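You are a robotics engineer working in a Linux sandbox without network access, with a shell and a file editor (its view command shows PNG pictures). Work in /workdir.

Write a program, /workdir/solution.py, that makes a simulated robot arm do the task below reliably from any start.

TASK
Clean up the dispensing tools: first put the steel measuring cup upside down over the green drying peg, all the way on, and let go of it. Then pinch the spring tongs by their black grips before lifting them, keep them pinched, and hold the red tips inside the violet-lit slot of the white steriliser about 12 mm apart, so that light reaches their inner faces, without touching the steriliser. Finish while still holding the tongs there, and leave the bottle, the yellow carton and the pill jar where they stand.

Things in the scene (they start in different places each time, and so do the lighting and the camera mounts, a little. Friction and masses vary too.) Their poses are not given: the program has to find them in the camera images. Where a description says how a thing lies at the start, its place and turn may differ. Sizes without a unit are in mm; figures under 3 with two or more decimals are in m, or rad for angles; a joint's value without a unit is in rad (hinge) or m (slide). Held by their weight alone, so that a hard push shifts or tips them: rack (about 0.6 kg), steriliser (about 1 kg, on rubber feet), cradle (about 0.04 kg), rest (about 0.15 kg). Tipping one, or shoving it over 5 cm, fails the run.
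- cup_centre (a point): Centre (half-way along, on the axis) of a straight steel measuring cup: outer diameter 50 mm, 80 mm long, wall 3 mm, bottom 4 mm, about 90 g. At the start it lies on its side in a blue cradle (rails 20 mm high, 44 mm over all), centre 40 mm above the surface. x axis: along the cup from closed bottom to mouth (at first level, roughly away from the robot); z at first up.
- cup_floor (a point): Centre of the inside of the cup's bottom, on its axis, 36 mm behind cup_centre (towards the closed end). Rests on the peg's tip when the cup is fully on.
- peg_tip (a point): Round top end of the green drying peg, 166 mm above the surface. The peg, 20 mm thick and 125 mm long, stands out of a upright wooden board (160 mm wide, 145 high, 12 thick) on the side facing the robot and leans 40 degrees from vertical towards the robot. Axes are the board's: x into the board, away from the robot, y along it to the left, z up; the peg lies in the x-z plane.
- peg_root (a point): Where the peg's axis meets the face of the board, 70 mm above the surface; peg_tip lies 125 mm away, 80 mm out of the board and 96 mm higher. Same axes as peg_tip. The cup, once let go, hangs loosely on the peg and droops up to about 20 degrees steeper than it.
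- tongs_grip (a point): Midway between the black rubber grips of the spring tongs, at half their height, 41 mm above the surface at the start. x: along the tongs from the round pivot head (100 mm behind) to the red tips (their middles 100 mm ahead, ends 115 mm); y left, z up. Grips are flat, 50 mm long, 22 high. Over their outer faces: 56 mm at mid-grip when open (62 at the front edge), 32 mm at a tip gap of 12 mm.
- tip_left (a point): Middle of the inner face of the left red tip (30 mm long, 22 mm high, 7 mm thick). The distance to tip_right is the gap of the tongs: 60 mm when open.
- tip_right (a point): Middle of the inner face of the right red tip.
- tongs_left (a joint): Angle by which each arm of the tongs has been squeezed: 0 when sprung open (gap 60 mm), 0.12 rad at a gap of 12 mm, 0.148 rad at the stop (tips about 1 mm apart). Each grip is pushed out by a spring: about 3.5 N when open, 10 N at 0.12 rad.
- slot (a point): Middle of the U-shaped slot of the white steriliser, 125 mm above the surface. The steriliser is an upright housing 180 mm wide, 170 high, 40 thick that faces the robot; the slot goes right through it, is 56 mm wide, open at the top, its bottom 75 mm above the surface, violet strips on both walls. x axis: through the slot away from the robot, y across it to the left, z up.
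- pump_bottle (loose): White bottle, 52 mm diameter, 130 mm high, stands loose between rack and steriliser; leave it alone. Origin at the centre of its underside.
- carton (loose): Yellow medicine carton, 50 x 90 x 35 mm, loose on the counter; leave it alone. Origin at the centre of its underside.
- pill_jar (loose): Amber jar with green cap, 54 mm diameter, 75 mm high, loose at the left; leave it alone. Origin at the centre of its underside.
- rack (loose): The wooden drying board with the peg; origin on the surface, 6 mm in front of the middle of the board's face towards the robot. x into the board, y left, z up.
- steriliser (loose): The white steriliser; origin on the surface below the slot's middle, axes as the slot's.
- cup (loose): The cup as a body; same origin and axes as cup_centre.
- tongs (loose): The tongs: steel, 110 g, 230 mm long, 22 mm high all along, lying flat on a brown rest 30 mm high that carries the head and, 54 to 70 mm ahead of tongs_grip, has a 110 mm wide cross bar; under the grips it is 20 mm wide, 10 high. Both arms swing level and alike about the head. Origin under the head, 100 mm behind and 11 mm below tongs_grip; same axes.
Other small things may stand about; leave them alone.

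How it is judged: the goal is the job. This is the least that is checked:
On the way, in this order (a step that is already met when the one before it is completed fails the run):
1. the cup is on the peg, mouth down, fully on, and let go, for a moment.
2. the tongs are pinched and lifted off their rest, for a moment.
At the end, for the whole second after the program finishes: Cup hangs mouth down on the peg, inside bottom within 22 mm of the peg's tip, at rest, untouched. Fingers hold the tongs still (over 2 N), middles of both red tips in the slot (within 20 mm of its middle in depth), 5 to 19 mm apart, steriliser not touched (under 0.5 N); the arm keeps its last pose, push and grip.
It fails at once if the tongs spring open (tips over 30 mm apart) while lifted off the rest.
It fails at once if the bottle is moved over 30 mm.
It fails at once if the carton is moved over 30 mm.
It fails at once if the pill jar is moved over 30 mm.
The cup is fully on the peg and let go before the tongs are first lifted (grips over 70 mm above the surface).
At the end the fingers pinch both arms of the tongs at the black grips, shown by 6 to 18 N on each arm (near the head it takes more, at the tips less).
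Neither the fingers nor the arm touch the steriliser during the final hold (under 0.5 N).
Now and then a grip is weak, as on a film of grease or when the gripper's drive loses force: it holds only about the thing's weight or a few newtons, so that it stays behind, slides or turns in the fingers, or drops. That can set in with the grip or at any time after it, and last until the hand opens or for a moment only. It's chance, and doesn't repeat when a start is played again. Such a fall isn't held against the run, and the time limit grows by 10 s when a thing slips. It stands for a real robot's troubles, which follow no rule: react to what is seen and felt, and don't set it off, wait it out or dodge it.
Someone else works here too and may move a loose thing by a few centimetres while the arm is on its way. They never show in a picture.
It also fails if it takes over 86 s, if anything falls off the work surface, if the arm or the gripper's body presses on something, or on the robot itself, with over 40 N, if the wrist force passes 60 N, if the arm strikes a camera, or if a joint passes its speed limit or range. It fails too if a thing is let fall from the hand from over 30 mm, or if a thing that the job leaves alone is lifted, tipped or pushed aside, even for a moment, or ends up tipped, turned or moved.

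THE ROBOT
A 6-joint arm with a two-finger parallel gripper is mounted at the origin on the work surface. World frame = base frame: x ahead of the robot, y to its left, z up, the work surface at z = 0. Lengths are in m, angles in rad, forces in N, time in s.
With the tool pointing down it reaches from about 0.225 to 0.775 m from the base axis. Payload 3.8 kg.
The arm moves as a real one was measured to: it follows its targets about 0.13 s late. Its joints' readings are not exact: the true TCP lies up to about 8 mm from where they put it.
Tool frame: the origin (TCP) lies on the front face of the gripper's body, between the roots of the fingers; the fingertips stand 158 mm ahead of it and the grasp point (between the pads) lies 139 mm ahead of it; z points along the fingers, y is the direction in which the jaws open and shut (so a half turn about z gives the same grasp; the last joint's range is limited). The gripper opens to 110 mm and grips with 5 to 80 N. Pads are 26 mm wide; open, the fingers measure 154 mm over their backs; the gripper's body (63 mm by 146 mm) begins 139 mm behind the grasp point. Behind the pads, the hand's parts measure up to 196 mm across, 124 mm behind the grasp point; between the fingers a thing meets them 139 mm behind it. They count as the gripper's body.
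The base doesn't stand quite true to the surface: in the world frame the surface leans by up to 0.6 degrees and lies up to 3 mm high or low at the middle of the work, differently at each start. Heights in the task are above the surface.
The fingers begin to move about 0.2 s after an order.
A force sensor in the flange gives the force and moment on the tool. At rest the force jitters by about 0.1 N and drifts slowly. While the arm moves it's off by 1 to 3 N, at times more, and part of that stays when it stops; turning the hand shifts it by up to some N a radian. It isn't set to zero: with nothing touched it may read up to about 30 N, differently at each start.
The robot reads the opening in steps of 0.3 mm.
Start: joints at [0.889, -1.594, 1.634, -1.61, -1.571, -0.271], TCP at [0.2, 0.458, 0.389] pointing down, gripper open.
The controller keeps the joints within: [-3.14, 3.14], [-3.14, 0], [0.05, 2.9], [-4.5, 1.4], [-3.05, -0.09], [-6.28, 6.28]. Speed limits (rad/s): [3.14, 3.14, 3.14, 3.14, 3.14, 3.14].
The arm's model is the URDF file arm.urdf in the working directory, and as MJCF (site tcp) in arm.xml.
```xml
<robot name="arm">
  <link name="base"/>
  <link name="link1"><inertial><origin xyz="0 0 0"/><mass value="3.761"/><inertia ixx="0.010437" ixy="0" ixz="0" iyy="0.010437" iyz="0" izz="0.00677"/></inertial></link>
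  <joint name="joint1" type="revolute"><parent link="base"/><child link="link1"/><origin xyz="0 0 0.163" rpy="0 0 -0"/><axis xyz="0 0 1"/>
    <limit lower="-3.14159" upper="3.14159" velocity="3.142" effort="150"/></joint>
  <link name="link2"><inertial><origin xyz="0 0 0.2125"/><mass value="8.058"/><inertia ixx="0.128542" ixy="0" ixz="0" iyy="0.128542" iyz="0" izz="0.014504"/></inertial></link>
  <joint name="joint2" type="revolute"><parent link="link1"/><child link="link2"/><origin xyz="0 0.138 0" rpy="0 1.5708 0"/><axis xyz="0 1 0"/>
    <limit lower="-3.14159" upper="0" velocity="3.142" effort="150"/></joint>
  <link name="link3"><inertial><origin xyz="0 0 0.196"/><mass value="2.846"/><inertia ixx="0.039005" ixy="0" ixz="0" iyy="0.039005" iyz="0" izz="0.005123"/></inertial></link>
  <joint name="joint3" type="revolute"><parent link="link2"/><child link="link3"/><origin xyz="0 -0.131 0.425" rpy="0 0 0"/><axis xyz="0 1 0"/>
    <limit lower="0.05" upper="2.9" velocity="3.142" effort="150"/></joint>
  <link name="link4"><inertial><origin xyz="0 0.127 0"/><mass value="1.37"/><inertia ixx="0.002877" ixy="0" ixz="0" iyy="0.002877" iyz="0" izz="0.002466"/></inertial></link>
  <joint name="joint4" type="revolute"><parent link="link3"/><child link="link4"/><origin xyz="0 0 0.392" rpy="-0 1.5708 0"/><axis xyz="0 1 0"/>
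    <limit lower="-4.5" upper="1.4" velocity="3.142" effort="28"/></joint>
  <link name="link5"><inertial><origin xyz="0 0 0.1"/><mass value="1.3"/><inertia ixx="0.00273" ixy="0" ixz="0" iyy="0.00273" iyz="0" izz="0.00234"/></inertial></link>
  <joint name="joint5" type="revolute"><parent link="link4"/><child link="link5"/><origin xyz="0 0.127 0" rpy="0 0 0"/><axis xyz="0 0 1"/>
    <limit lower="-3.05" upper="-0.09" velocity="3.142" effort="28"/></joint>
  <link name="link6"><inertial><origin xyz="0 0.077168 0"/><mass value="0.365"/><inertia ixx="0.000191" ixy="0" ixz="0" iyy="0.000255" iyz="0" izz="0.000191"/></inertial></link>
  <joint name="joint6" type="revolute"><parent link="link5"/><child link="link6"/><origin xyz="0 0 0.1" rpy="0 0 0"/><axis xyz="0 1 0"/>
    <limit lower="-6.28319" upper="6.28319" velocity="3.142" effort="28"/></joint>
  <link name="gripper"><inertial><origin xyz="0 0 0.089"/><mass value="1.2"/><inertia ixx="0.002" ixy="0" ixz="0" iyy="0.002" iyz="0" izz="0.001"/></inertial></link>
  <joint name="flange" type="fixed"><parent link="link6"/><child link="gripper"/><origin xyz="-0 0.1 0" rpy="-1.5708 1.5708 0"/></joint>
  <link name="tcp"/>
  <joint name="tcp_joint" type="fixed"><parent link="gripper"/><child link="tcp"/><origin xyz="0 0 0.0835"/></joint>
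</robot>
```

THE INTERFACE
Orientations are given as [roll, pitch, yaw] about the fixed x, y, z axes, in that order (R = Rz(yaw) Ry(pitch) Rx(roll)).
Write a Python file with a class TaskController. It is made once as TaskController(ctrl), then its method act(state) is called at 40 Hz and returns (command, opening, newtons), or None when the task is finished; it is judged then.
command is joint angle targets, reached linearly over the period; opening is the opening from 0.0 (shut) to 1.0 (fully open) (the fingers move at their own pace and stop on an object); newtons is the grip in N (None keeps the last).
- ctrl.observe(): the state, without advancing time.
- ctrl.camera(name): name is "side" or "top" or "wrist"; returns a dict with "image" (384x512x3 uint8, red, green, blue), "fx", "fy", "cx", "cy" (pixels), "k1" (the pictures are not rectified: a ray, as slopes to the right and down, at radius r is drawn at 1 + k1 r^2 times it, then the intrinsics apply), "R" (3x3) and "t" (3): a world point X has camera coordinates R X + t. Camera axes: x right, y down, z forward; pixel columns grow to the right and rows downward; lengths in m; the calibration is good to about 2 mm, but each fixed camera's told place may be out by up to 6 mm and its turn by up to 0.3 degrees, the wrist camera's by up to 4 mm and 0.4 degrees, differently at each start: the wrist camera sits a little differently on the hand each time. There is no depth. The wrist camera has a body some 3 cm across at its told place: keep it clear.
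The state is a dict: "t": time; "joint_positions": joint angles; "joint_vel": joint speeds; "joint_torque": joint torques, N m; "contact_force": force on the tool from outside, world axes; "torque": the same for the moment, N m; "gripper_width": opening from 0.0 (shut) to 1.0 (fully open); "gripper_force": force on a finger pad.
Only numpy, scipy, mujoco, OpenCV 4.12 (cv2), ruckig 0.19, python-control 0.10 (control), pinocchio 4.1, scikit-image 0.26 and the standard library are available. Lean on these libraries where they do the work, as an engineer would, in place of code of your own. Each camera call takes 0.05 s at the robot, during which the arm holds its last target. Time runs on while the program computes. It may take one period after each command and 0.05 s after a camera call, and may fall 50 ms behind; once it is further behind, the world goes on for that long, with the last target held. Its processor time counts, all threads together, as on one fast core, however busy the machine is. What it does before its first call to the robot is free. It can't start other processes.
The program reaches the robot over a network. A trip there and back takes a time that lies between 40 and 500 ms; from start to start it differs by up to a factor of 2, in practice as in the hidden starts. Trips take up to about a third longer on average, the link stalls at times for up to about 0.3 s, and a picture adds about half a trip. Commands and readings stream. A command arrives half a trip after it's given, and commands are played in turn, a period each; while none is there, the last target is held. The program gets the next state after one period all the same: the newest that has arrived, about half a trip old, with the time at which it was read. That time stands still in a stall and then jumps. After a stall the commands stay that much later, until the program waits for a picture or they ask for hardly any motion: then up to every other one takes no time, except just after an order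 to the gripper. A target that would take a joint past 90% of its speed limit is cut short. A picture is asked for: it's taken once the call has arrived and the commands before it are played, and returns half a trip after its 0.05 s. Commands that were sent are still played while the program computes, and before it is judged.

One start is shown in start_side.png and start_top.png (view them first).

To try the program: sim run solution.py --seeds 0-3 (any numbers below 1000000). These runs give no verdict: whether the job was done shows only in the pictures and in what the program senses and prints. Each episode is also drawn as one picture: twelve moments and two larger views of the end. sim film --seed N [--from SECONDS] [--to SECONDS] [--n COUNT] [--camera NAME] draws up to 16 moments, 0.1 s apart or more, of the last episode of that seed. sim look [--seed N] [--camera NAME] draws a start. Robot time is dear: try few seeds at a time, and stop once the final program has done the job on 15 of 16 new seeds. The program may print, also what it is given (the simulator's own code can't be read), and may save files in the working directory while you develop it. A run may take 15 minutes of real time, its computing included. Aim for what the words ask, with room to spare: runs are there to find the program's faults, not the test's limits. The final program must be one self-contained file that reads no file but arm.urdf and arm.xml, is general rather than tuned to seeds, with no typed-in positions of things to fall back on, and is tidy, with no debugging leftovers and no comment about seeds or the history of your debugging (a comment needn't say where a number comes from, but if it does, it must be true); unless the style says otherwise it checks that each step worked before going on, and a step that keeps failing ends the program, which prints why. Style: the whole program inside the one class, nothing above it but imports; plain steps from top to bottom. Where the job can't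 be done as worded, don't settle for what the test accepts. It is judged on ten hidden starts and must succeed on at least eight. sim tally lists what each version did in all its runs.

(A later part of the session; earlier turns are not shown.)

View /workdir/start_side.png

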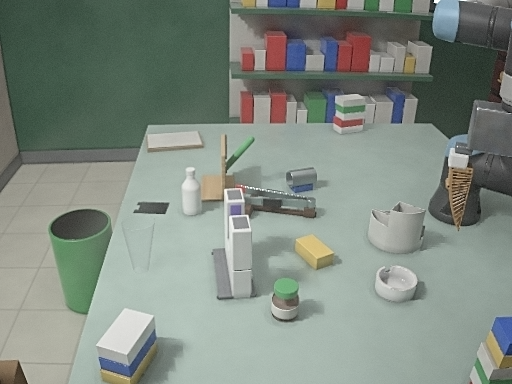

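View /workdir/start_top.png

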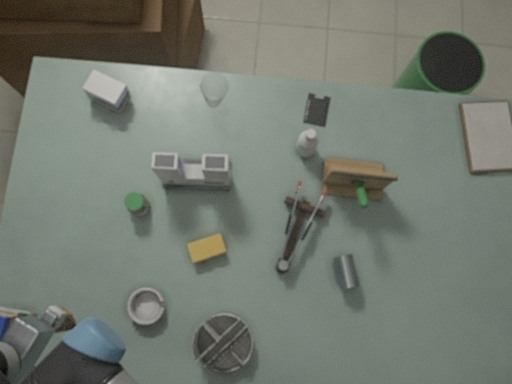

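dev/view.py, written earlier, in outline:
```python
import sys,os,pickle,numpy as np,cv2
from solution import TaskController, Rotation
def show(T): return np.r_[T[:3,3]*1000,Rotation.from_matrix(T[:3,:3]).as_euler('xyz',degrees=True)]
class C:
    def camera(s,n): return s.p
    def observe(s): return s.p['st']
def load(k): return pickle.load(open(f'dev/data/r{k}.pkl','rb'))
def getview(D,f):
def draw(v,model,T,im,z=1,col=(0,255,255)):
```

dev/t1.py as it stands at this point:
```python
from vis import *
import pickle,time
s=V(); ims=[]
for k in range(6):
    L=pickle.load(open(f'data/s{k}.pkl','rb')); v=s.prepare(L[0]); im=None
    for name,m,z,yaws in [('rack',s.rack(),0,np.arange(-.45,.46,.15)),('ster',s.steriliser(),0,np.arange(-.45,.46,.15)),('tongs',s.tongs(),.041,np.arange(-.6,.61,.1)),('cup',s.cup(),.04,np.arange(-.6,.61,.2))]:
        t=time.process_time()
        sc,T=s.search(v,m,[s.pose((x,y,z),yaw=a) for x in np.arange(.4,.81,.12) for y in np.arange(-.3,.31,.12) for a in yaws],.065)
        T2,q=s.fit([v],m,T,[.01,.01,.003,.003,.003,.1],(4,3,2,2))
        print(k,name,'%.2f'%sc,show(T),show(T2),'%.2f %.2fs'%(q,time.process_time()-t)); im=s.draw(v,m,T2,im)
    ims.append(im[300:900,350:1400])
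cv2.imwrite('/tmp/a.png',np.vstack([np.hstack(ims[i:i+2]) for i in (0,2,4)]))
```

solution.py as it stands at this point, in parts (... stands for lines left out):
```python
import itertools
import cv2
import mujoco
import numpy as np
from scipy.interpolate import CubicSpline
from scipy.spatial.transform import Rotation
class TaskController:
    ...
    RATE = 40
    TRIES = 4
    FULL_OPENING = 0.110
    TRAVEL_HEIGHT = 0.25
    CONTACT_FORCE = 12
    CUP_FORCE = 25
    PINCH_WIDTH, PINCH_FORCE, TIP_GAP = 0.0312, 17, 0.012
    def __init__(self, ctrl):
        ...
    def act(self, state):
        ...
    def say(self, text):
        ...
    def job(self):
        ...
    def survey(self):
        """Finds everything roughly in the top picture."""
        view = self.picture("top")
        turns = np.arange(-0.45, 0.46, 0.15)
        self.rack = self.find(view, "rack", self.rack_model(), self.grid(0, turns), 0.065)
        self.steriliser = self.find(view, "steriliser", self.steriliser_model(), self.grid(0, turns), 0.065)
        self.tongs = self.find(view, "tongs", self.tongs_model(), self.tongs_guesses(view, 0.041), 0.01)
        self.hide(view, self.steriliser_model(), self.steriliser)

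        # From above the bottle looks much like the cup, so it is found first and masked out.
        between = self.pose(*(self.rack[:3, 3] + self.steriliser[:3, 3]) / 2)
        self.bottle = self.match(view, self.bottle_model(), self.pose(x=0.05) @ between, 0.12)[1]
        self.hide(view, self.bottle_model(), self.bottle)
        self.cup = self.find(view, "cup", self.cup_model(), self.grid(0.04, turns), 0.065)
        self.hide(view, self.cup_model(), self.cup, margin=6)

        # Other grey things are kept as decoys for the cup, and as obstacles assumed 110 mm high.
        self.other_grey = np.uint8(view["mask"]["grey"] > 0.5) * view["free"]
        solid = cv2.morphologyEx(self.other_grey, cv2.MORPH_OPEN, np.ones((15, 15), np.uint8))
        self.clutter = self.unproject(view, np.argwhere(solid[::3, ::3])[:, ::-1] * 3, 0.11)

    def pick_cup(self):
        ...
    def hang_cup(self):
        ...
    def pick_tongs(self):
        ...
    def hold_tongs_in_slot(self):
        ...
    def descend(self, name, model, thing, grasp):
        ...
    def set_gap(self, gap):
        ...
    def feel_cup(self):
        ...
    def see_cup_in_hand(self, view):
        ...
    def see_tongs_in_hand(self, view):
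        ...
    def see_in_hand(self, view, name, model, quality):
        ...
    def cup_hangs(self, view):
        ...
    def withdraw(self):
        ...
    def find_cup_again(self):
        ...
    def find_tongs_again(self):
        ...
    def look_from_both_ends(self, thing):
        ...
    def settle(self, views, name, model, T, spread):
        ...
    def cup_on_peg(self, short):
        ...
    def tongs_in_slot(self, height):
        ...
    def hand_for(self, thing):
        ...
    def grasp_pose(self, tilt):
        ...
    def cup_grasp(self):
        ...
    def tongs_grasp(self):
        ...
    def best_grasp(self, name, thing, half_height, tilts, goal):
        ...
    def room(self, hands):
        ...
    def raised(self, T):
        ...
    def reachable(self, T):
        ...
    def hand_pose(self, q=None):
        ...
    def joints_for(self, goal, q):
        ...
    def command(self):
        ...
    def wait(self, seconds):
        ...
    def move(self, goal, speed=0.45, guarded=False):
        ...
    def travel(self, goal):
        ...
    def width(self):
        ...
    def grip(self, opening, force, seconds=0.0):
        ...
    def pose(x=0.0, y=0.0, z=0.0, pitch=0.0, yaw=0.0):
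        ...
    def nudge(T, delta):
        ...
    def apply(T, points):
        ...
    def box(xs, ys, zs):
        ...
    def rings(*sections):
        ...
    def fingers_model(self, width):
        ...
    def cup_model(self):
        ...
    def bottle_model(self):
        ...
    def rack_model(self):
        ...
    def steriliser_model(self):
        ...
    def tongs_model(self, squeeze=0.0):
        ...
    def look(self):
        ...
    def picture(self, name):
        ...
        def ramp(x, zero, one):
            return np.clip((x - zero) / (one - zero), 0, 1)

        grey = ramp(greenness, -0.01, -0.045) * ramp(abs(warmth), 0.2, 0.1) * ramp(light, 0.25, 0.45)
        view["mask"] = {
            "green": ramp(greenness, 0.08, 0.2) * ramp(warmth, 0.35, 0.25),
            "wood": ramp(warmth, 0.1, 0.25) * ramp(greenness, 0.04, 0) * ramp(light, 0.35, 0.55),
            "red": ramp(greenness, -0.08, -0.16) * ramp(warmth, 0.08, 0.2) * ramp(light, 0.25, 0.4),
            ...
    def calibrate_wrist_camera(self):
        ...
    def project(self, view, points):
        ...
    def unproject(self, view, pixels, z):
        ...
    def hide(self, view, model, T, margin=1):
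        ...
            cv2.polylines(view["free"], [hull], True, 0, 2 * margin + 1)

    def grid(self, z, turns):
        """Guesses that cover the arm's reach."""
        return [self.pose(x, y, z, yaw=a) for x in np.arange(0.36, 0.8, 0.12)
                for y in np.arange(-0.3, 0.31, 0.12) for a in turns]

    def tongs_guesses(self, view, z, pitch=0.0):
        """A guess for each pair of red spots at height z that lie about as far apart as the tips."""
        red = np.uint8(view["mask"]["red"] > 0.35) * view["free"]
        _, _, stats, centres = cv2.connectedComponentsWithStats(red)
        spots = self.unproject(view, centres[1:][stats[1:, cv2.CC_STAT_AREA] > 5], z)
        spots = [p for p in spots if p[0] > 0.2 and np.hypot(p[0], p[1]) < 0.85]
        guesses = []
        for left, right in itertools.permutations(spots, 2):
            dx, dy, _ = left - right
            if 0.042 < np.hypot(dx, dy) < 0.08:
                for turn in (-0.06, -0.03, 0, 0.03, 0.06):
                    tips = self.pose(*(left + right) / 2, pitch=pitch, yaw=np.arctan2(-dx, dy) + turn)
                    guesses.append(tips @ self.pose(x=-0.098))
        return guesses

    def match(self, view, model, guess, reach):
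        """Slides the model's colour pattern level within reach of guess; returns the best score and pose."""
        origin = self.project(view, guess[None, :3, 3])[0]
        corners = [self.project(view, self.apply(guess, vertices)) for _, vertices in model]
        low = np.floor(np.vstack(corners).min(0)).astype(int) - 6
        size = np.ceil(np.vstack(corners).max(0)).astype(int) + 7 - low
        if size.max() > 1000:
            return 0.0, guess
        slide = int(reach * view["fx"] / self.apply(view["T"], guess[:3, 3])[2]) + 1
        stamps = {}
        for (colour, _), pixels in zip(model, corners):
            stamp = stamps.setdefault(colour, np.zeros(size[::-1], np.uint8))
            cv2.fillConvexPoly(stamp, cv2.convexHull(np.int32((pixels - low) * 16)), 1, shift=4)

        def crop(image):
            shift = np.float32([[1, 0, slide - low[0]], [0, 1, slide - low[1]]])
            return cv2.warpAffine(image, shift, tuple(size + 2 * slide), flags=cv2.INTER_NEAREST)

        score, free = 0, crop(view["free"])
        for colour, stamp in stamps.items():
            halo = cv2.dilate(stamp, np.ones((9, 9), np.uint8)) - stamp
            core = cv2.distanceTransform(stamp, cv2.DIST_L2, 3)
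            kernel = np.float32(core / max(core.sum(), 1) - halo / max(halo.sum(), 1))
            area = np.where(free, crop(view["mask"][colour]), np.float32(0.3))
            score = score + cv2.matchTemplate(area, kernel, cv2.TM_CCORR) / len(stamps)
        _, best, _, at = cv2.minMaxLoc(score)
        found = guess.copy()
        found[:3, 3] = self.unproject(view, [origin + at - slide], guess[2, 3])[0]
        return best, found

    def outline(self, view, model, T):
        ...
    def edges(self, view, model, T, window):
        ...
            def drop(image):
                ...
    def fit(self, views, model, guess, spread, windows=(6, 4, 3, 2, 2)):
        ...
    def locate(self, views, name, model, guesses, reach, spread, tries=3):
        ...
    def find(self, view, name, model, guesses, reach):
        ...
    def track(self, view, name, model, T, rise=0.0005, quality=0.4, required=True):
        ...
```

```bash
cd /workdir; mkdir -p dev/data/top; cat > dev/snap.py <<'E'
import numpy as np, pickle
class TaskController:
    def __init__(s, ctrl): s.c=ctrl
    def act(s, st):
        L=[dict(s.c.camera(n),name=n,st=st,q=st['joint_positions']) for n in ('wrist','top')]
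        pickle.dump(L,open('dev/data/top/%.5f.pkl'%abs(L[1]['t'][0]),'wb'))
E
sim run dev/snap.py --seeds 100-129 | tail -1; python - <<'E'
s=open('solution.py').read()
def rep(a,b):
    global s
    assert a in s,a
    s=s.replace(a,b)
a=s.index('    def tongs_guesses'); b=s.index('    def match(')
s=s[:a]+'''    def tongs_guesses(self, view, z, turns, pitch=0.0):
        """Guesses that put either tip, at height z, on one of the reddest spots within reach."""
        red = cv2.GaussianBlur(view["mask"]["red"], (0, 0), 1) - cv2.GaussianBlur(view["mask"]["red"], (0, 0), 4)
        rows, columns = np.nonzero((red == cv2.dilate(red, np.ones((11, 11)))) & (red > 0.05))
        spots = self.unproject(view, np.c_[columns, rows][np.argsort(-red[rows, columns])], z)
        spots = [p for p in spots if p[0] > 0.25 and np.hypot(p[0], p[1]) < 0.85][:8]
        return [self.pose(*spot, pitch=pitch, yaw=turn) @ self.pose(x=-0.1, y=side * 0.033)
                for spot in spots for turn in turns for side in (1, -1)]

'''+s[b:]
rep('self.tongs_guesses(view, 0.041), 0.01)','self.tongs_guesses(view, 0.041, np.arange(-0.7, 0.71, 0.035)), 0.008)')
rep('''"red": ramp(greenness, -0.08, -0.16) * ramp(warmth, 0.08, 0.2) * ramp(light, 0.25, 0.4),''','''"red": ramp(greenness, -0.05, -0.13) * ramp(warmth, 0.05, 0.15) * ramp(light, 0.3, 0.5),''')
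open('solution.py','w').write(s)
E
cat > dev/t9.py <<'E'
from view import *
import glob,time
P=[pickle.load(open(f,'rb')) for f in sorted(glob.glob('dev/data/top/*.pkl'))]+[load(k)['pics'][:2] for k in range(20)]
L0=s.locate; out=[]
def spy(views,name,model,guesses,reach,spread,tries=3):
    t=time.process_time(); r=L0(views,name,model,guesses,reach,spread,tries); t=time.process_time()-t
    txt=''
    if name in('tongs','cup'):
        M=sorted((s.match(views[0],model,T,reach) for T in guesses),key=lambda m:-m[0])
        o=[(sc,T) for sc,T in M if abs(s.apply(T-r[0],[[.1,0,0],[-.1,0,0]] if name=='tongs' else [[0,0,0]])).max()>.035][:2]
        txt=' 2nd %.2f'%max([sc*s.fit(views,model,T,spread)[1] for sc,T in o],default=0)
    out.append('%s q%.2f s%.2f=%.2f%s %.1fs|'%(name[:4],r[1],r[2],r[1]*r[2],txt,t)); return r
s.locate=spy; ims=[]
n,i0=int(sys.argv[2]),int(sys.argv[1])
for k,p in list(enumerate(P))[i0::n]:
    c.p=p[0]; s.state=c.p['st']; s.q=np.array(p[0]['q']); s.calibrate_wrist_camera(); d=show(np.linalg.inv(s.told_mount)@s.mount)[:3]
    c.p=p[1]; out.clear()
    try: s.survey()
    except RuntimeError as e: out.append(str(e))
    print(k,*out,d)
    v=s.picture('top'); im=v['image'][...,::-1].copy()
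    for m,T in ((s.bottle_model(),s.bottle),(s.cup_model(),s.cup),(s.rack_model(),s.rack),(s.steriliser_model(),s.steriliser),(s.tongs_model(),s.tongs)): draw(v,m,T,im,1,(0,0,255) if T is s.cup else (0,255,255))
    cv2.imwrite('/tmp/top_%02d.png'%k,im[90:300,130:450])
E
cat > dev/t9.sh <<'E'
cd /workdir; for i in 0 1 2 3; do OMP_NUM_THREADS=1 python dev/t9.py $i 4 > /tmp/t9_$i.txt & done; wait; cat /tmp/t9_?.txt | sort -n
python -c "
import sys,glob; sys.path.insert(0,'dev')
from view import *
cv2.imwrite('/tmp/a.png',tile([cv2.imread(f) for f in sorted(glob.glob('/tmp/top_*.png'))],6))"
E
bash dev/t9.sh
```

View /tmp/a.png

```text
30 run
0 rack q0.94 s0.73=0.68 0.4s| ster q0.85 s0.67=0.57 0.4s| tong q0.84 s0.54=0.45 2nd 0.13 1.4s| cup q0.64 s0.83=0.53 2nd 0.34 0.1s| [-1.2 -2.4  0. ]
1 rack q0.92 s0.75=0.69 0.4s| ster q0.86 s0.65=0.56 0.4s| tong q0.87 s0.57=0.49 2nd 0.10 1.5s| cup q0.93 s0.83=0.77 2nd 0.38 0.1s| [1.7 0.2 0.6]
2 rack q0.96 s0.78=0.75 0.6s| ster q0.70 s0.68=0.48 0.6s| tong q0.83 s0.54=0.45 2nd 0.12 2.0s| cup q0.76 s0.85=0.65 2nd 0.37 0.1s| [-0.9 -0.6 -0.4]
3 rack q0.93 s0.74=0.69 0.6s| ster q0.92 s0.78=0.71 0.4s| tong q0.89 s0.62=0.55 2nd 0.13 1.4s| cup q0.92 s0.85=0.78 2nd 0.24 0.1s| [-4.  -1.4  0.4]
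4 rack q0.88 s0.82=0.72 0.4s| ster q0.88 s0.70=0.61 0.5s| tong q0.84 s0.58=0.49 2nd 0.11 1.6s| cup q0.75 s0.82=0.61 2nd 0.40 0.1s| [1.5 0.4 0.1]
5 rack q0.96 s0.76=0.73 0.4s| ster q0.91 s0.67=0.61 0.4s| tong q0.90 s0.61=0.55 2nd 0.14 1.4s| cup q0.60 s0.84=0.50 2nd 0.25 0.1s| [-0.9 -1.7  0.8]
6 rack q0.92 s0.78=0.72 0.4s| ster q0.88 s0.73=0.64 0.4s| tong q0.87 s0.48=0.42 2nd 0.14 1.7s| cup q0.83 s0.87=0.72 2nd 0.28 0.1s| [ 0.8 -0.6  1.5]
7 rack q0.93 s0.79=0.74 0.4s| ster q0.97 s0.73=0.70 0.4s| tong q0.88 s0.64=0.57 2nd 0.15 1.4s| cup q0.97 s0.84=0.82 2nd 0.26 0.1s| [-3.5 -2.4  0.2]
8 rack q0.96 s0.72=0.69 0.4s| ster q0.98 s0.73=0.71 0.4s| tong q0.84 s0.57=0.48 2nd 0.11 1.4s| cup q0.86 s0.88=0.75 2nd 0.29 0.1s| [0.7 1.4 1.2]
9 rack q0.94 s0.78=0.73 0.5s| ster q0.94 s0.69=0.66 0.5s| tong q0.87 s0.58=0.50 2nd 0.12 1.4s| cup q0.63 s0.79=0.50 2nd 0.33 0.1s| [ 1.5 -0.2  0.4]
10 rack q0.91 s0.80=0.72 0.4s| ster q0.94 s0.73=0.69 0.4s| tong q0.88 s0.55=0.48 2nd 0.13 1.1s| cup q0.83 s0.87=0.72 2nd 0.39 0.1s| [-3.  -0.3  1. ]
11 rack q0.94 s0.76=0.71 0.4s| ster q0.98 s0.69=0.67 0.4s| tong q0.83 s0.56=0.47 2nd 0.14 1.4s| cup q0.88 s0.86=0.75 2nd 0.26 0.1s| [ 0.7 -1.3  0.2]
12 rack q0.88 s0.69=0.61 0.4s| ster q0.88 s0.71=0.63 0.4s| tong q0.91 s0.66=0.60 2nd 0.13 1.4s| cup q0.79 s0.73=0.57 2nd 0.41 0.1s| [-1.2 -3.7  0.1]
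13 rack q0.85 s0.66=0.56 0.4s| ster q0.89 s0.62=0.55 0.4s| tong q0.89 s0.59=0.53 2nd 0.14 1.4s| cup q0.94 s0.87=0.82 2nd 0.34 0.1s| [0.  0.3 0.1]
14 rack q0.89 s0.77=0.68 0.4s| ster q0.86 s0.52=0.44 0.4s| tong q0.86 s0.42=0.36 2nd 0.12 1.3s| cup q0.94 s0.78=0.73 2nd 0.24 0.1s| [-2.6 -0.1  1.5]
15 rack q0.88 s0.80=0.70 0.4s| ster q0.90 s0.69=0.62 0.4s| tong q0.87 s0.60=0.52 2nd 0.12 1.4s| cup q0.91 s0.83=0.76 2nd 0.40 0.1s| [-2.8 -2.5 -0.2]
16 rack q0.97 s0.82=0.79 0.4s| ster q0.90 s0.77=0.70 0.4s| tong q0.88 s0.56=0.49 2nd 0.17 1.5s| cup q0.80 s0.71=0.56 2nd 0.26 0.1s| [ 0.8 -2.4  0.7]
17 rack q0.91 s0.71=0.65 0.4s| ster q0.85 s0.66=0.56 0.5s| tong q0.91 s0.56=0.51 2nd 0.17 1.5s| cup q0.73 s0.72=0.53 2nd 0.25 0.1s| [ 1.7 -0.3 -0.8]
18 rack q0.97 s0.75=0.72 0.4s| ster q0.86 s0.72=0.62 0.4s| tong q0.85 s0.58=0.49 2nd 0.13 1.5s| cup q0.82 s0.75=0.61 2nd 0.26 0.1s| [ 1.7 -0.9 -0.4]
19 rack q0.91 s0.80=0.73 0.4s| ster q0.95 s0.73=0.70 0.4s| tong q0.91 s0.58=0.53 2nd 0.15 1.4s| cup q0.84 s0.80=0.67 2nd 0.26 0.1s| [-4.2  1.7  0.7]
20 rack q0.80 s0.72=0.57 0.4s| ster q0.91 s0.73=0.67 0.4s| tong q0.90 s0.57=0.52 2nd 0.13 1.4s| cup q0.74 s0.61=0.46 2nd 0.24 0.1s| [ 0.  -0.4  0.5]
21 rack q0.91 s0.73=0.67 0.5s| ster q0.94 s0.57=0.54 0.6s| tong q0.88 s0.58=0.51 2nd 0.14 1.5s| cup q0.78 s0.64=0.49 2nd 0.25 0.1s| [ 0.1  0.2 -0.5]
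22 rack q0.95 s0.81=0.77 0.4s| ster q0.88 s0.70=0.61 0.4s| tong q0.87 s0.55=0.48 2nd 0.15 1.5s| cup q0.95 s0.80=0.76 2nd 0.39 0.2s| [ 1.6 -0.7  1.3]
23 rack q0.93 s0.76=0.71 0.4s| ster q0.84 s0.63=0.53 0.4s| tong q0.88 s0.57=0.50 2nd 0.12 1.5s| cup q0.98 s0.87=0.86 2nd 0.33 0.1s| [0.2 0.6 0.4]
24 rack q0.95 s0.81=0.77 0.4s| ster q0.95 s0.74=0.70 0.4s| tong q0.90 s0.58=0.53 2nd 0.15 1.4s| cup q0.90 s0.93=0.83 2nd 0.30 0.1s| [ 3.3 -1.4 -0.7]
25 rack q0.96 s0.74=0.72 0.4s| ster q0.84 s0.73=0.61 0.4s| tong q0.90 s0.50=0.45 2nd 0.12 1.4s| cup q0.78 s0.88=0.68 2nd 0.33 0.1s| [-0.7 -1.6  0.3]
26 rack q0.86 s0.72=0.62 0.7s| ster q0.91 s0.50=0.46 0.6s| tong q0.86 s0.52=0.45 2nd 0.14 1.4s| cup q0.73 s0.86=0.63 2nd 0.25 0.1s| [-2.7 -0.7  1.3]
27 rack q0.94 s0.84=0.79 0.4s| ster q0.78 s0.62=0.49 0.4s| tong q0.92 s0.56=0.51 2nd 0.16 1.4s| cup q0.82 s0.84=0.68 2nd 0.36 0.1s| [-1.   0.8  1.4]
28 rack q0.92 s0.70=0.64 0.4s| ster q0.94 s0.68=0.64 0.4s| tong q0.89 s0.59=0.52 2nd 0.12 1.4s| cup q0.76 s0.88=0.67 2nd 0.27 0.1s| [-1.6 -4.2  0.3]
29 rack q0.92 s0.74=0.68 0.4s| ster q0.93 s0.71=0.66 0.4s| tong q0.88 s0.59=0.52 2nd 0.13 1.4s| cup q0.87 s0.83=0.72 2nd 0.36 0.1s| [-1.6  1.6  0.9]
30 rack q0.93 s0.77=0.72 0.4s| ster q0.97 s0.74=0.72 0.4s| tong q0.80 s0.55=0.44 2nd 0.12 1.4s| cup q0.67 s0.85=0.57 2nd 0.35 0.1s| [ 2.  -1.3 -0.7]
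31 rack q0.91 s0.82=0.75 0.4s| ster q0.94 s0.70=0.66 0.4s| tong q0.93 s0.67=0.62 2nd 0.14 1.4s| cup q0.80 s0.80=0.64 2nd 0.32 0.1s| [ 1.1  2.2 -0. ]
32 rack q0.96 s0.76=0.73 0.4s| ster q0.86 s0.70=0.60 0.4s| tong q0.88 s0.50=0.45 2nd 0.15 1.4s| cup q0.85 s0.81=0.69 2nd 0.26 0.1s| [ 2.4 -1.1  0.6]
33 rack q0.95 s0.76=0.72 0.4s| ster q0.80 s0.64=0.51 0.4s| tong q0.85 s0.48=0.41 2nd 0.13 1.4s| cup q0.88 s0.89=0.78 2nd 0.29 0.1s| [-0.2 -0.2 -0.7]
34 rack q0.93 s0.77=0.71 0.4s| ster q0.91 s0.71=0.65 0.4s| tong q0.95 s0.62=0.59 2nd 0.11 1.6s| cup q0.95 s0.91=0.87 2nd 0.25 0.1s| [-1.6 -1.1  1.4]
35 rack q0.95 s0.84=0.79 0.4s| ster q0.94 s0.79=0.74 0.4s| tong q0.91 s0.56=0.51 2nd 0.14 1.4s| cup q0.98 s0.82=0.80 2nd 0.33 0.1s| [-3.3 -1.2  1.6]
36 rack q0.92 s0.74=0.68 0.4s| ster q0.98 s0.64=0.63 0.4s| tong q0.85 s0.55=0.47 2nd 0.10 1.4s| cup q1.00 s0.86=0.86 2nd 0.34 0.1s| [-0.  -1.7 -1.4]
37 rack q0.92 s0.74=0.68 0.4s| ster q0.84 s0.66=0.56 0.4s| tong q0.85 s0.60=0.51 2nd 0.12 1.4s| cup q0.79 s0.75=0.59 2nd 0.31 0.1s| [-0.   0.6 -0.5]
38 rack q0.94 s0.78=0.73 0.4s| ster q0.92 s0.69=0.63 0.4s| tong q0.90 s0.57=0.52 2nd 0.14 1.4s| cup q0.92 s0.91=0.83 2nd 0.21 0.1s| [0.4 0.8 0.2]
39 rack q0.92 s0.82=0.75 0.4s| ster q0.87 s0.67=0.59 0.4s| tong q0.85 s0.48=0.41 2nd 0.13 1.3s| cup q0.77 s0.79=0.61 2nd 0.41 0.1s| [-0.4 -2.   0.2]
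40 rack q0.91 s0.72=0.65 0.4s| ster q0.99 s0.71=0.71 0.4s| tong q0.90 s0.66=0.60 2nd 0.15 1.4s| cup q0.90 s0.84=0.76 2nd 0.26 0.1s| [1.5 2.  1.1]
41 rack q0.97 s0.72=0.70 0.4s| ster q0.94 s0.74=0.70 0.4s| tong q0.89 s0.59=0.52 2nd 0.15 1.4s| cup q0.90 s0.86=0.77 2nd 0.29 0.1s| [ 2.4 -2.4  0.5]
42 rack q0.92 s0.69=0.64 0.4s| ster q0.92 s0.75=0.69 0.4s| tong q0.87 s0.50=0.43 2nd 0.13 1.5s| cup q0.61 s0.78=0.48 2nd 0.26 0.1s| [-1.6  0.2 -1.3]
43 rack q0.95 s0.79=0.75 0.5s| ster q0.78 s0.65=0.51 0.4s| tong q0.86 s0.49=0.43 2nd 0.14 1.6s| cup q0.64 s0.68=0.44 2nd 0.29 0.1s| [-0.5 -2.6 -0.4]
44 rack q0.87 s0.71=0.62 0.4s| ster q0.92 s0.65=0.60 0.4s| tong q0.89 s0.55=0.49 2nd 0.13 1.4s| cup q0.92 s0.91=0.83 2nd 0.33 0.1s| [ 1.  -1.2 -0.3]
45 rack q0.77 s0.75=0.58 0.4s| ster q0.84 s0.40=0.33 0.4s| tong q0.88 s0.40=0.35 2nd 0.13 1.4s| cup q0.95 s0.76=0.72 2nd 0.26 0.1s| [-0.7  3.5 -1.2]
46 rack q0.93 s0.75=0.70 0.4s| ster q0.94 s0.74=0.69 0.5s| tong q0.89 s0.57=0.51 2nd 0.17 1.5s| cup q0.60 s0.60=0.36 2nd 0.27 0.1s| [ 1.7  0.2 -0.9]
47 rack q0.93 s0.79=0.73 0.5s| ster q0.94 s0.61=0.58 0.4s| tong q0.89 s0.60=0.53 2nd 0.16 1.5s| cup q0.71 s0.81=0.57 2nd 0.34 0.1s| [-2.6  0.2 -0.9]
48 rack q0.95 s0.81=0.77 0.4s| ster q0.87 s0.65=0.56 0.4s| tong q0.88 s0.67=0.59 2nd 0.14 1.4s| cup q0.86 s0.88=0.76 2nd 0.23 0.1s| [ 1.7 -1.1 -1.6]
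49 rack q0.94 s0.74=0.70 0.4s| ster q0.86 s0.71=0.61 0.4s| tong q0.75 s0.40=0.30 2nd 0.13 1.4s| cup q0.76 s0.73=0.55 2nd 0.29 0.1s| [0.  1.9 0.4]
```

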